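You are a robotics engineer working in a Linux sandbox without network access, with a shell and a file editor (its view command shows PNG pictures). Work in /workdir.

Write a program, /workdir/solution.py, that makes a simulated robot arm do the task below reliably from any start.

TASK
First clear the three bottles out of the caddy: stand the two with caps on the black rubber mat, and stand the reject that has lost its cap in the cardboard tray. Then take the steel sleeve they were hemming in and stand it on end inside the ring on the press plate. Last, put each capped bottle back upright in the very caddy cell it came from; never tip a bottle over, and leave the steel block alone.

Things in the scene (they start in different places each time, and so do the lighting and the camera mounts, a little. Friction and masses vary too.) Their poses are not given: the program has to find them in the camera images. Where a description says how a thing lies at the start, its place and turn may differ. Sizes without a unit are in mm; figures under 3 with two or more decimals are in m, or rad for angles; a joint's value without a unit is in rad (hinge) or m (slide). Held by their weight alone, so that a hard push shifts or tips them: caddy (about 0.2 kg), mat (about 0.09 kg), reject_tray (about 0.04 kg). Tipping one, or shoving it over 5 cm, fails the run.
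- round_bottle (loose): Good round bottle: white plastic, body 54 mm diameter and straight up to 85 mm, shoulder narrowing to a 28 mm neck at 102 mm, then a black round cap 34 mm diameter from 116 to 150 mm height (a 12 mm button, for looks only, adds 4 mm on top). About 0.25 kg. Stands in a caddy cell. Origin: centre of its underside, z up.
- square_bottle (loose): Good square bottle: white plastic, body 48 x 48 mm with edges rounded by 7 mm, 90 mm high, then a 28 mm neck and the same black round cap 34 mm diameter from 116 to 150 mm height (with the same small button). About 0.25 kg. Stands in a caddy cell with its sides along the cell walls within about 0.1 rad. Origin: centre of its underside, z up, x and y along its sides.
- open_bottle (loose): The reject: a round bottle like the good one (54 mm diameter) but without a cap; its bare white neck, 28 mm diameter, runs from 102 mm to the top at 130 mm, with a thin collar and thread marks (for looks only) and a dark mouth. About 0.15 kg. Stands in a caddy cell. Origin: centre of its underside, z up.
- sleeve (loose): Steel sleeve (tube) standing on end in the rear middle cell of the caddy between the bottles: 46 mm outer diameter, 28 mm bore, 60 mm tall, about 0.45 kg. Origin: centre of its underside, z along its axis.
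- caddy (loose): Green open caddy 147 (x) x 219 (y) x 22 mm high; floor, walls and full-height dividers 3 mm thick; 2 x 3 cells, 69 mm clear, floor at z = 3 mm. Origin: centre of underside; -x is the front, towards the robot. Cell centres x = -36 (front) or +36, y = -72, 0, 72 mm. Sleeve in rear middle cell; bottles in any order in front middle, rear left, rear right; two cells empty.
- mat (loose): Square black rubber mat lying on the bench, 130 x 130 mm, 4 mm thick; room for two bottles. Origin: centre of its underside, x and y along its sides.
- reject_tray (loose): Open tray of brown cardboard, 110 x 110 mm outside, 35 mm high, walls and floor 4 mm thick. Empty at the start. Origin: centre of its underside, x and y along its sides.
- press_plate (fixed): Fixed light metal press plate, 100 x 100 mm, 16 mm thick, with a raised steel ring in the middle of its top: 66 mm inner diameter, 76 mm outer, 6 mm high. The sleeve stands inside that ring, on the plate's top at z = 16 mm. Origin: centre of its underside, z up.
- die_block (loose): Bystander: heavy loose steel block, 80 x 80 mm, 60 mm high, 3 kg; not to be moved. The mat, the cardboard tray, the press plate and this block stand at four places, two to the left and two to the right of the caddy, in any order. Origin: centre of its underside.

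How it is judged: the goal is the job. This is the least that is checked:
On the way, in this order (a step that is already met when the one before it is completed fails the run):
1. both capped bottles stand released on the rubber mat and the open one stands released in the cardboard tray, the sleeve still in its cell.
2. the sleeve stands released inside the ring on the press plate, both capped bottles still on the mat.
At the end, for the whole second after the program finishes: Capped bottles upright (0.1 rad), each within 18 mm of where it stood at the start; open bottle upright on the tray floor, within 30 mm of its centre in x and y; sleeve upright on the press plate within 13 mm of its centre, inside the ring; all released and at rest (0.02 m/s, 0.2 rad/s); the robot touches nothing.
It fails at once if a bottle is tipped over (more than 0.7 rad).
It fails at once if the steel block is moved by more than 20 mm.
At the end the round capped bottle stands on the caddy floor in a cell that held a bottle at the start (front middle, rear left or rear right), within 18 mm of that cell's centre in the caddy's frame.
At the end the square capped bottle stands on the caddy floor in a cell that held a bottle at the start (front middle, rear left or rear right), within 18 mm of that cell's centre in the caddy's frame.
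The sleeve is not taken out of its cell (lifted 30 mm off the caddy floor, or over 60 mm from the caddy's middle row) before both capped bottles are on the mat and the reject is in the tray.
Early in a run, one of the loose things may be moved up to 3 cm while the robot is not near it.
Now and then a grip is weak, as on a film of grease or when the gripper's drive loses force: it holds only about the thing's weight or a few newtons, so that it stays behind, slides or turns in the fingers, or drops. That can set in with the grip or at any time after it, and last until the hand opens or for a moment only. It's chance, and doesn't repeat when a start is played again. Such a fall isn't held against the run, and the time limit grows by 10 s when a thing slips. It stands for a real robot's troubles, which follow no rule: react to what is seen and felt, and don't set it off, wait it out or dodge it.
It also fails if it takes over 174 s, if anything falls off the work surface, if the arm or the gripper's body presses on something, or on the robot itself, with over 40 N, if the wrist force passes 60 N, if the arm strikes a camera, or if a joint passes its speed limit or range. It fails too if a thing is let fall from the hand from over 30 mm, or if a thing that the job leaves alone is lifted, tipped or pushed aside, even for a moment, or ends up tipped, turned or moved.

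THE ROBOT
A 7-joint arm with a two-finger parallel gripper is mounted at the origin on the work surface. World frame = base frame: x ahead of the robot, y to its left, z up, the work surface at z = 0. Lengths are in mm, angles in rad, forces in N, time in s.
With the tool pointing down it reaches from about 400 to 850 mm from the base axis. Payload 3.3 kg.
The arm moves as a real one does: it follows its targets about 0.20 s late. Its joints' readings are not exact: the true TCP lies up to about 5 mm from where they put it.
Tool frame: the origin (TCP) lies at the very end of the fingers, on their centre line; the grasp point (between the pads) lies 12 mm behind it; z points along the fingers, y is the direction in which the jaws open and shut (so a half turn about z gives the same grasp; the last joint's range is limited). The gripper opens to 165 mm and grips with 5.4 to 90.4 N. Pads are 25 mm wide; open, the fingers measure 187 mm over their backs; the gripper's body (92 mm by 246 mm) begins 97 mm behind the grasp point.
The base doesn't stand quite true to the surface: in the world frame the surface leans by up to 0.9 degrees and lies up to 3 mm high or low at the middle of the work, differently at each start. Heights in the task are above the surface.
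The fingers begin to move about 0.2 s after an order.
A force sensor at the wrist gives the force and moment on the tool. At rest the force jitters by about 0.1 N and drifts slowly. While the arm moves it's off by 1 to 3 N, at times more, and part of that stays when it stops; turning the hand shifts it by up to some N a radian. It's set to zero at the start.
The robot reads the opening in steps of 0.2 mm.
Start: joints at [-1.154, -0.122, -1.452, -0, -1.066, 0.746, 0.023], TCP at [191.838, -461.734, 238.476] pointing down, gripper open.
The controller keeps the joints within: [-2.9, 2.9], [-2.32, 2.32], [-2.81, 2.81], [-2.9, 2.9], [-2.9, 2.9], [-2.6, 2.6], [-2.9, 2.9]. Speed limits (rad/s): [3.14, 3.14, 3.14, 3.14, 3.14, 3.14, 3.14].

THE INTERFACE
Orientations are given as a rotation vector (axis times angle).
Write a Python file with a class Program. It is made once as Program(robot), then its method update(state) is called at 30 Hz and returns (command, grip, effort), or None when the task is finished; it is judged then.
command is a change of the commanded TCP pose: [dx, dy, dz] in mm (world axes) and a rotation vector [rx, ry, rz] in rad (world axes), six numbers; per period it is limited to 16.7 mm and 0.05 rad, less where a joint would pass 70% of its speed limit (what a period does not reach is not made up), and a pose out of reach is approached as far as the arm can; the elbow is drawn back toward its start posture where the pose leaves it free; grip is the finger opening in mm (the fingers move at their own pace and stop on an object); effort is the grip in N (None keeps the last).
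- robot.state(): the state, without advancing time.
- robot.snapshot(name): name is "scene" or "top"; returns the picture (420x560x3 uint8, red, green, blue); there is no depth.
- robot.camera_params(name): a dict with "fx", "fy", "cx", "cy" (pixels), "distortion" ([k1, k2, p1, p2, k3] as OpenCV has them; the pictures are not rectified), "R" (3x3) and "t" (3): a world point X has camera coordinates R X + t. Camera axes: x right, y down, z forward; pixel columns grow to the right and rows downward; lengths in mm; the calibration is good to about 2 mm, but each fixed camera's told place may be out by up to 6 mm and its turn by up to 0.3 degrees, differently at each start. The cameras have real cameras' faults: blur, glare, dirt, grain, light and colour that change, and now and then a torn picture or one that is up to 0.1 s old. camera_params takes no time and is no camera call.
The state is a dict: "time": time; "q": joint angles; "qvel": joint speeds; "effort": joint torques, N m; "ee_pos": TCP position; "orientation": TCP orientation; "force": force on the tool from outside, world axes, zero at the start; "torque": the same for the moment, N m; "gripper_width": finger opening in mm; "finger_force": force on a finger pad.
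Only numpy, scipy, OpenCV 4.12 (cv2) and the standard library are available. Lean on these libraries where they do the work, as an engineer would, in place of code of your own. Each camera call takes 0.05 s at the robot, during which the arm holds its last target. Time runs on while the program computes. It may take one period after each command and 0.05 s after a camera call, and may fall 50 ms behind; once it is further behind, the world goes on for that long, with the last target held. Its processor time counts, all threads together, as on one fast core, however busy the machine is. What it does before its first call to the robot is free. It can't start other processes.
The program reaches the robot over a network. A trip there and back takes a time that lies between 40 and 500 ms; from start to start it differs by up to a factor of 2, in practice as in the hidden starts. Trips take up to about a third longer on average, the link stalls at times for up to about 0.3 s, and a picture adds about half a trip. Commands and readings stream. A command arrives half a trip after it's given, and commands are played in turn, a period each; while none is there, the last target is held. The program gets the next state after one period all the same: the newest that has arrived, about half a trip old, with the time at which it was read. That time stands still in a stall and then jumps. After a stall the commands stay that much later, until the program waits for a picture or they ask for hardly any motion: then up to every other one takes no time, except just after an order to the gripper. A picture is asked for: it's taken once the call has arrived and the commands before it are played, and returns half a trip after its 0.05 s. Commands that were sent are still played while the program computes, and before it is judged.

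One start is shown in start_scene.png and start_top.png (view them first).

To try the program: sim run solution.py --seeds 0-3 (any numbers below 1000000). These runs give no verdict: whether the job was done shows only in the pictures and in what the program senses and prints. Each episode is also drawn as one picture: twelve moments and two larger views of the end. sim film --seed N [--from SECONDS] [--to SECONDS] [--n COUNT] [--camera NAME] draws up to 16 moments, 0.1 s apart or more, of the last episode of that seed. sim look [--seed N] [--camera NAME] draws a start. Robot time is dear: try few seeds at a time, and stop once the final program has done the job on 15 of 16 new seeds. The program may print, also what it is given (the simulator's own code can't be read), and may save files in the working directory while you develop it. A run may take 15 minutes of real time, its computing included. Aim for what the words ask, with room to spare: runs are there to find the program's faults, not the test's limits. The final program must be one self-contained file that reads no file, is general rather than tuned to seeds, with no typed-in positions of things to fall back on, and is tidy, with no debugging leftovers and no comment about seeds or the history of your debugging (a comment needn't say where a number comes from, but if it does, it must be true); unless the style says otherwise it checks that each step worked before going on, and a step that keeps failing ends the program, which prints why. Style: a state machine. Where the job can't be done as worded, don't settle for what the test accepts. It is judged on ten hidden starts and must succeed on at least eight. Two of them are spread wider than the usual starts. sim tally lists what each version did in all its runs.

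View /workdir/start_scene.png

View /workdir/start_top.png

```bash
cd /workdir; ls -la; sim --help; sim run --help; sim look --help; sim film --help; nproc; python3 -V
```

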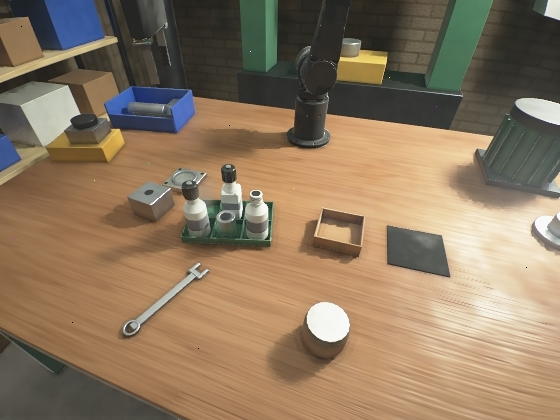

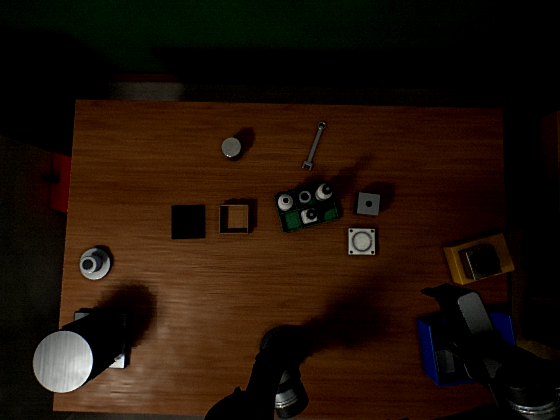

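```text
total 520
drwxr-xr-x  3 agent agent   4096 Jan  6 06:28 .
drwxr-xr-x 23 root  root    4096 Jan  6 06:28 ..
drwxr-xr-x  2 agent agent   4096 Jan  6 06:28 pics
-rw-r--r--  1 agent agent 276166 Jan  1  1970 start_scene.png
-rw-r--r--  1 agent agent 240518 Jan  1  1970 start_top.png
usage: sim [-h] {run,look,film,tally} ...

positional arguments:
  {run,look,film,tally}

options:
  -h, --help            show this help message and exit
usage: sim run [-h] [--seeds SEEDS] [--film] program

positional arguments:
  program

options:
  -h, --help     show this help message and exit
  --seeds SEEDS
  --film
usage: sim look [-h] [--seed SEED] [--camera CAMERA]

options:
  -h, --help       show this help message and exit
  --seed SEED
  --camera CAMERA
usage: sim film [-h] [--seed SEED] [--from START] [--to STOP] [--n N]
                [--camera CAMERA]

options:
  -h, --help       show this help message and exit
  --seed SEED
  --from START
  --to STOP
  --n N
  --camera CAMERA
4
Python 3.13.15
```

```bash
cd /workdir; mkdir -p dev; cat > dev/grab.py <<'E'
import numpy as np, cv2, pickle, time
class Program:
    def __init__(s, robot):
        s.r=robot; s.n=0
    def update(s, st):
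        d={'st':st}
        for c in ('scene','top'):
            d[c+'_p']=s.r.camera_params(c)
            d[c]=[]
            for i in range(4):
                d[c].append(s.r.snapshot(c)); print(c, s.r.state()['time'])
        print(st, d['scene_p'], d['top_p'])
        import glob
        n=len(glob.glob('/workdir/dev/g*.pkl'))
        pickle.dump(d,open('/workdir/dev/g%02d.pkl'%n,'wb'))
        return None
E
sim run dev/grab.py --seeds 0-1; ls dev pics; sim look --seed 2; sim tally
```

```text
seed 0: ran (2.53 s)
  peaks (forces smoothed over 0.04 s; joint_speed as a share of its limit): {'wrist_N': 0.07, 'joint_speed': 0.0}
  printed:
    scene 0.1083
    scene 0.2667
    scene 0.4333
    scene 0.5833
    top 0.7167
    top 0.8917
    top 1.05
    top 1.2
    {'time': 0.0, 'q': array([-1.15205529, -0.1201442 , -1.45447132,  0.00173617, -1.06710623,
            0.74457603,  0.02269477]), 'qvel': array([-2.03089368e-03, -9.17613251e-05, -2.41158944e-03, -2.65132819e-04,
            5.12220614e-04,  2.82355110e-03,  2.37525877e-04]), 'effort': array([-9.13388684e-02, -2.20838551e+01,  2.65312404e+01, -1.18176864e+00,
            2.50476253e+00,  6.83806003e-02,  1.08710230e-02]), 'ee_pos': array([ 193.02322686, -460.18623992,  235.89137492]), 'orientation': array([-1.73889452, -2.61305418, -0.00594586]), 'force': array([0., 0., 0.]), 'torque': array([-0.00386903, -0.00250263, -0.00581964]), 'finger_force': 0.0, 'gripper_width': 165.30800000000002} {'fx': 285.36375, 'fy': 284.19125, 'cx': 263.12875, 'cy': 215.7475, 'distortion': array([ 0.023, -0.038,  0.   ,  0.   ,  0.   ]), 'R': array([[-0.30712355,  0.95154341,  0.01550041],
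           [ 0.64537897,  0.22021963, -0.73142962],
           [-0.69940054, -0.21463562, -0.68174074]]), 't': array([ 156.13033822, -296.54890453, 1126.07334954])} {'fx': 306.3141666666667, 'fy': 306.3141666666667, 'cx': 278.45000000000005, 'cy': 210.12416666666667, 'distortion': array([0., 0., 0., 0., 0.]), 'R': array([[ 0.01110504, -0.99989602, -0.00919887],
           [-0.9972777 , -0.01040438, -0.07299953],
           [ 0.07289623,  0.00998449, -0.99728955]]), 't': array([  -4.05598055,  507.86936462, 1157.99638439])}
seed 1: ran (2.38 s)
  peaks (forces smoothed over 0.04 s; joint_speed as a share of its limit): {'wrist_N': 0.01, 'joint_speed': 0.0}
  printed:
    scene 0.1
    scene 0.25
    scene 0.3833
    scene 0.5083
    top 0.6583
    top 0.7917
    top 0.925
    top 1.0583
    {'time': 0.0, 'q': array([-1.15372395, -0.12012363, -1.45204823,  0.00176719, -1.06712839,
            0.74392598,  0.02506051]), 'qvel': array([-0.00163254, -0.00011542,  0.00275563,  0.00133242,  0.00130837,
            0.00192828,  0.00069862]), 'effort': array([ 2.02277457e+00, -2.22216369e+01,  3.08571655e+01, -1.08720105e+00,
            2.52366942e+00,  9.27722429e-02,  1.05893878e-02]), 'ee_pos': array([ 192.72277533, -461.52602495,  237.1949029 ]), 'orientation': array([-1.74558352, -2.61169296, -0.00344292]), 'force': array([0., 0., 0.]), 'torque': array([ 0.00574288, -0.01313944,  0.00388744]), 'finger_force': 0.0, 'gripper_width': 165.30800000000002} {'fx': 285.36375, 'fy': 284.19125, 'cx': 263.12875, 'cy': 215.7475, 'distortion': array([ 0.023, -0.038,  0.   ,  0.   ,  0.   ]), 'R': array([[-0.3467474 ,  0.93789495, -0.01092262],
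           [ 0.65863646,  0.2351792 , -0.71476482],
           [-0.66780555, -0.25503688, -0.69927959]]), 't': array([ 185.98434245, -328.76142409, 1103.05472017])} {'fx': 306.3141666666667, 'fy': 306.3141666666667, 'cx': 278.45000000000005, 'cy': 210.12416666666667, 'distortion': array([0., 0., 0., 0., 0.]), 'R': array([[ 0.0146347 , -0.99956115,  0.02575528],
           [-0.99786875, -0.01623837, -0.06320023],
           [ 0.06359071, -0.02477547, -0.99766848]]), 't': array([ -15.31548934,  509.20243451, 1142.090149  ])}
2 run
dev:
g00.pkl
g01.pkl
grab.py

pics:
picture: /workdir/pics/look_1.png
version 1, dev/grab.py: 2 runs, on seeds 0-1; peak wrist force 0 N, highest fall 0 mm, largest shift of a thing to be left alone 0 mm
The program as it stands hasn't run.
```

```bash
cd /workdir; sed -i 's/; print(c, s.r.state().*//; /print(st/d' dev/grab.py; sim run dev/grab.py --seeds 2-11 | grep seed; cat > dev/show.py <<'E'
import pickle,cv2,numpy as np,glob,sys
def proj(p,X):
    K=np.array([[p['fx'],0,p['cx']],[0,p['fy'],p['cy']],[0,0,1]])
    return cv2.projectPoints(np.array(X,float).reshape(-1,3),cv2.Rodrigues(p['R'])[0],p['t'],K,p['distortion'])[0].reshape(-1,2)
fs=sorted(glob.glob('dev/g*.pkl'))
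for c in ('top','scene'):
    ims=[]
    for f in fs:
        d=pickle.load(open(f,'rb'))
        p=d[c+'_p']; print(c,(-p['R'].T@p['t']).round(0))
        ims.append(d[c][0][:,:,::-1])
    cv2.imwrite(f'dev/{c}.png',np.vstack([np.hstack(ims[i:i+3]) for i in range(0,12,3)]))
E
python3 dev/show.py
```

View /workdir/dev/top.png

View /workdir/dev/scene.png

```text
seed 2: ran (2.73 s)
seed 3: ran (2.2 s)
seed 4: ran (2.31 s)
seed 5: ran (2.55 s)
seed 6: ran (2.53 s)
seed 7: ran (2.27 s)
seed 8: ran (2.57 s)
seed 9: ran (2.26 s)
seed 10: ran (2.53 s)
seed 11: ran (2.65 s)
top [ 436.   21. 1172.]
top [ 422.  -10. 1192.]
top [ 416.  -21. 1171.]
top [ 447.   -4. 1198.]
top [ 430.  -18. 1201.]
top [ 425.  -15. 1201.]
top [4.290e+02 1.000e+00 1.173e+03]
top [ 399.  -15. 1180.]
top [ 428.   15. 1205.]
top [4.480e+02 1.000e+00 1.188e+03]
top [ 430.  -14. 1194.]
top [ 427.    6. 1204.]
scene [1018.  184.  538.]
scene [1027.  158.  548.]
scene [998. 184. 542.]
scene [1046.  180.  532.]
scene [1008.  187.  545.]
scene [1039.  176.  542.]
scene [1035.  190.  547.]
scene [996. 165. 528.]
scene [1029.  202.  535.]
scene [1003.  186.  541.]
scene [1043.  173.  519.]
scene [1005.  181.  553.]
```

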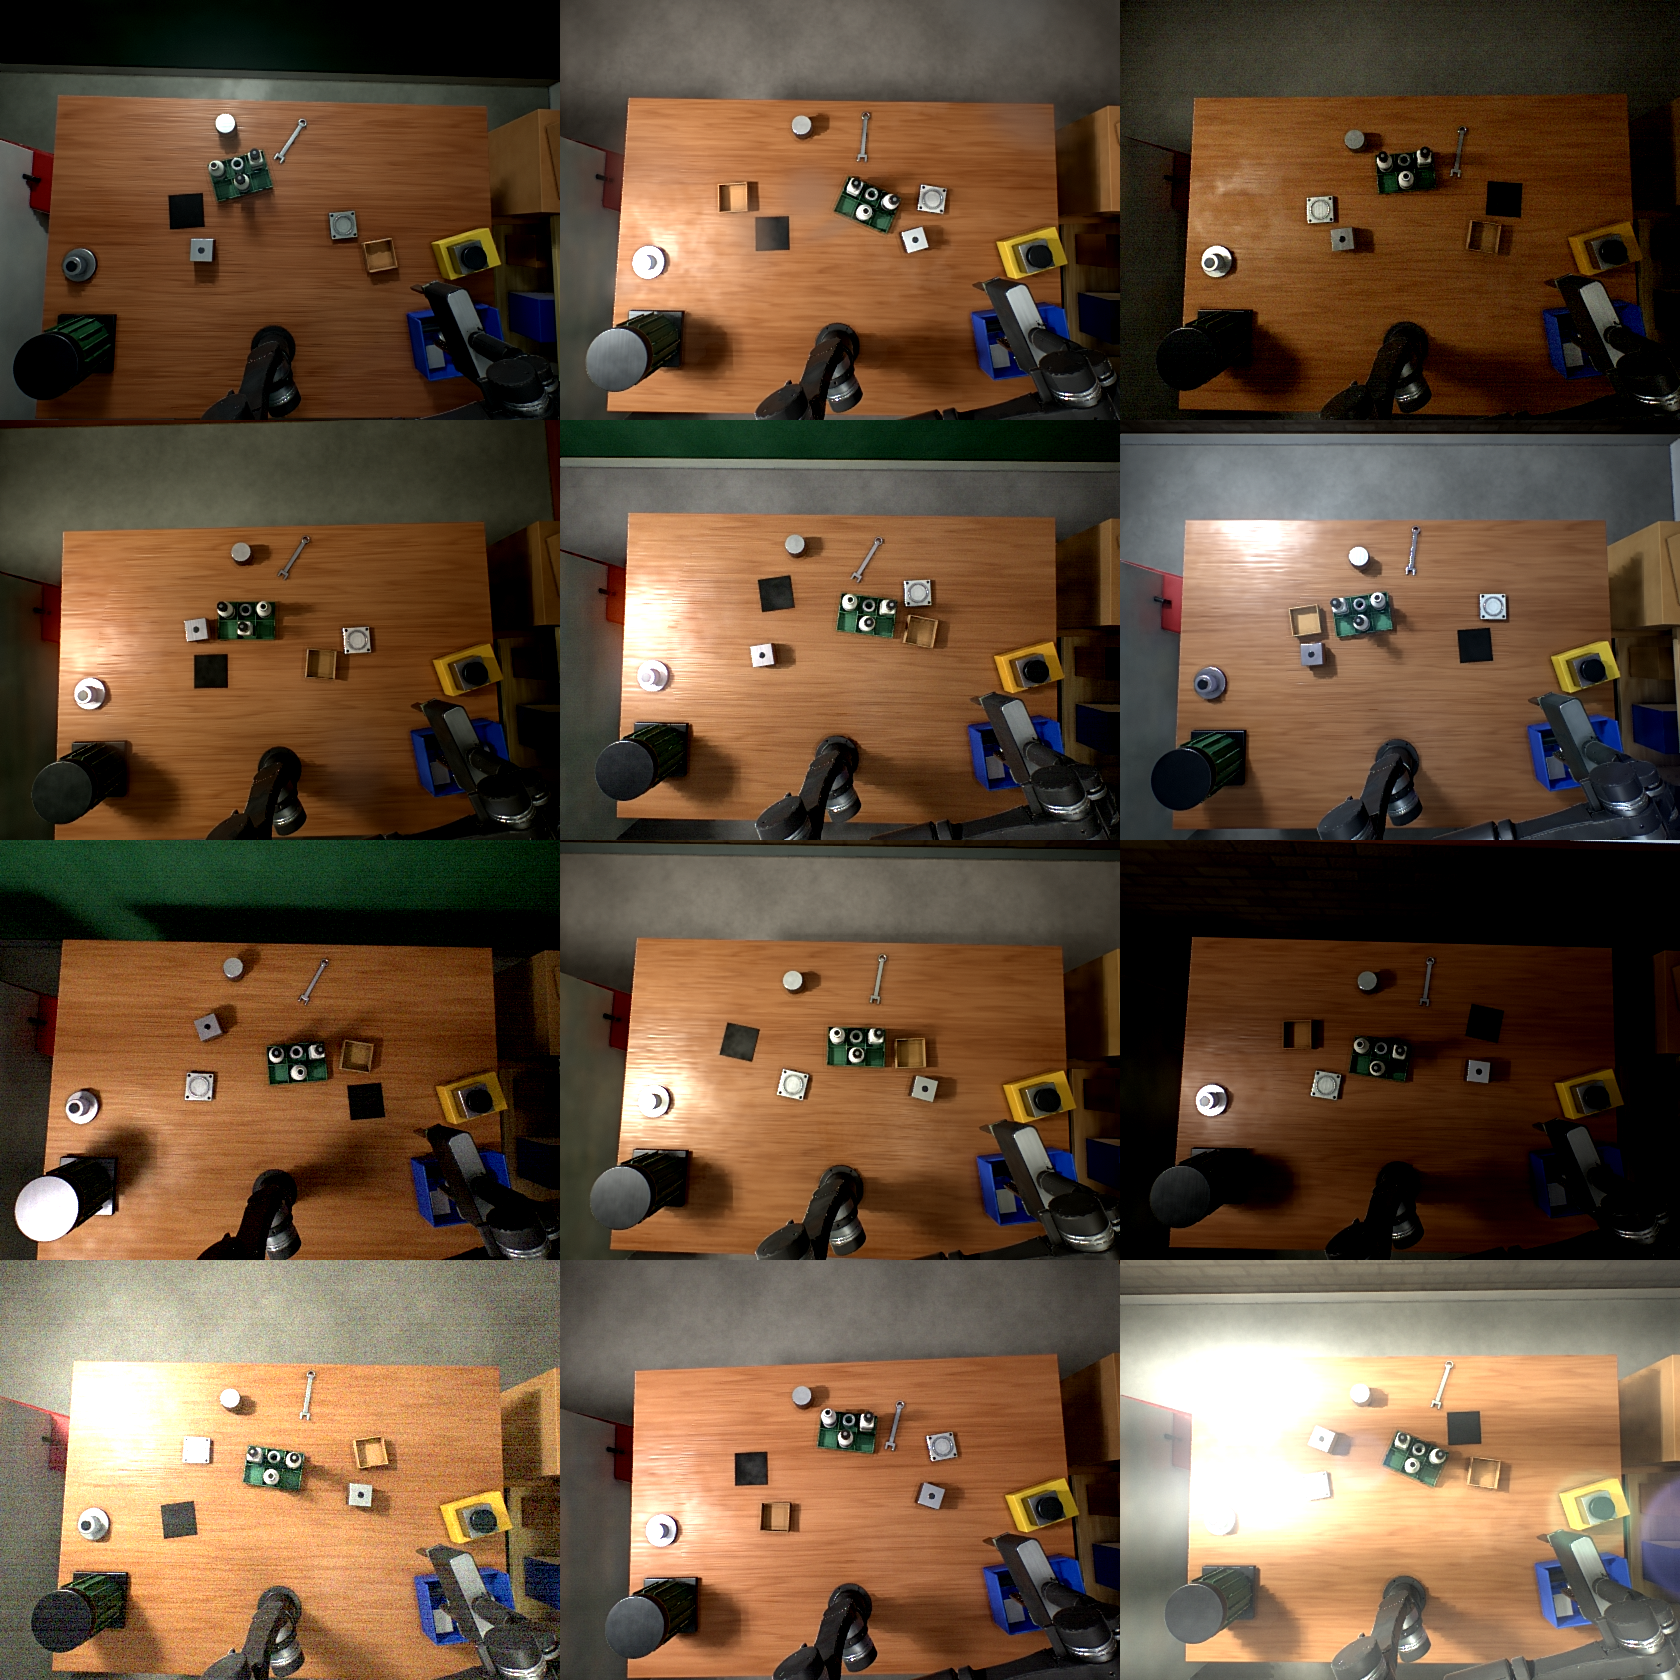

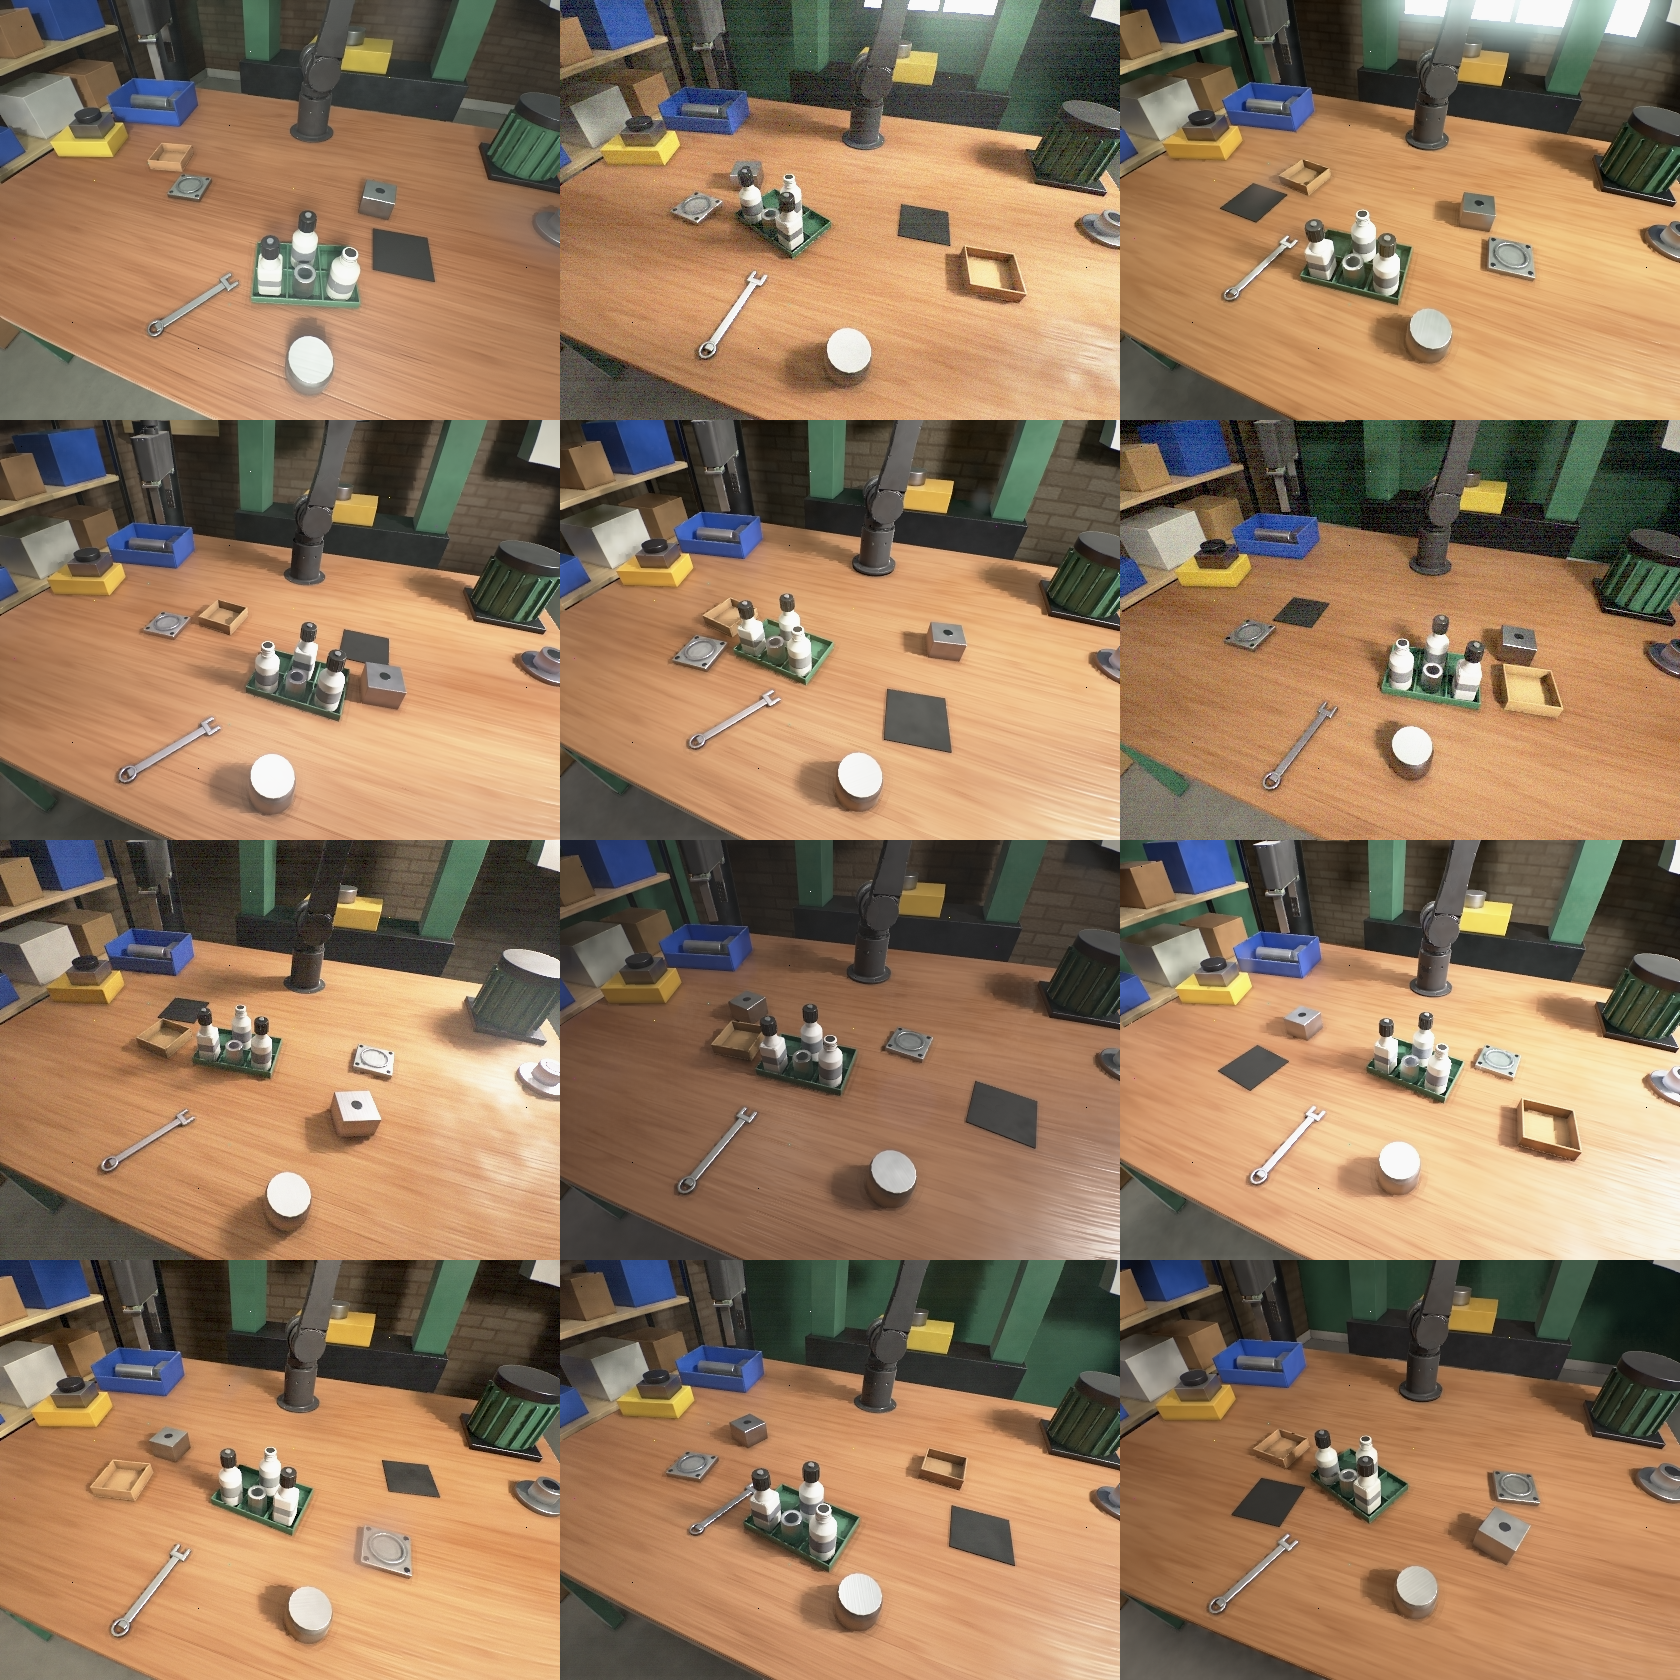

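```bash
cd /workdir; cat > dev/zoom.py <<'E'
import pickle,cv2,numpy as np,glob,sys
rows=[]
for n in map(int,sys.argv[1:]):
    d=pickle.load(open('dev/g%02d.pkl'%n,'rb'))
    a=np.mean(d['top'],0).astype(np.uint8)[120:290,140:420,::-1]; b=np.mean(d['scene'],0).astype(np.uint8)[130:330,110:480,::-1]
    rows.append(np.hstack([cv2.resize(a,(906,550),interpolation=cv2.INTER_CUBIC),cv2.resize(b,(1017,550),interpolation=cv2.INTER_CUBIC)]))
cv2.imwrite('dev/z.png',np.vstack(rows))
E
python3 dev/zoom.py 0 4 11
```

View /workdir/dev/z.png

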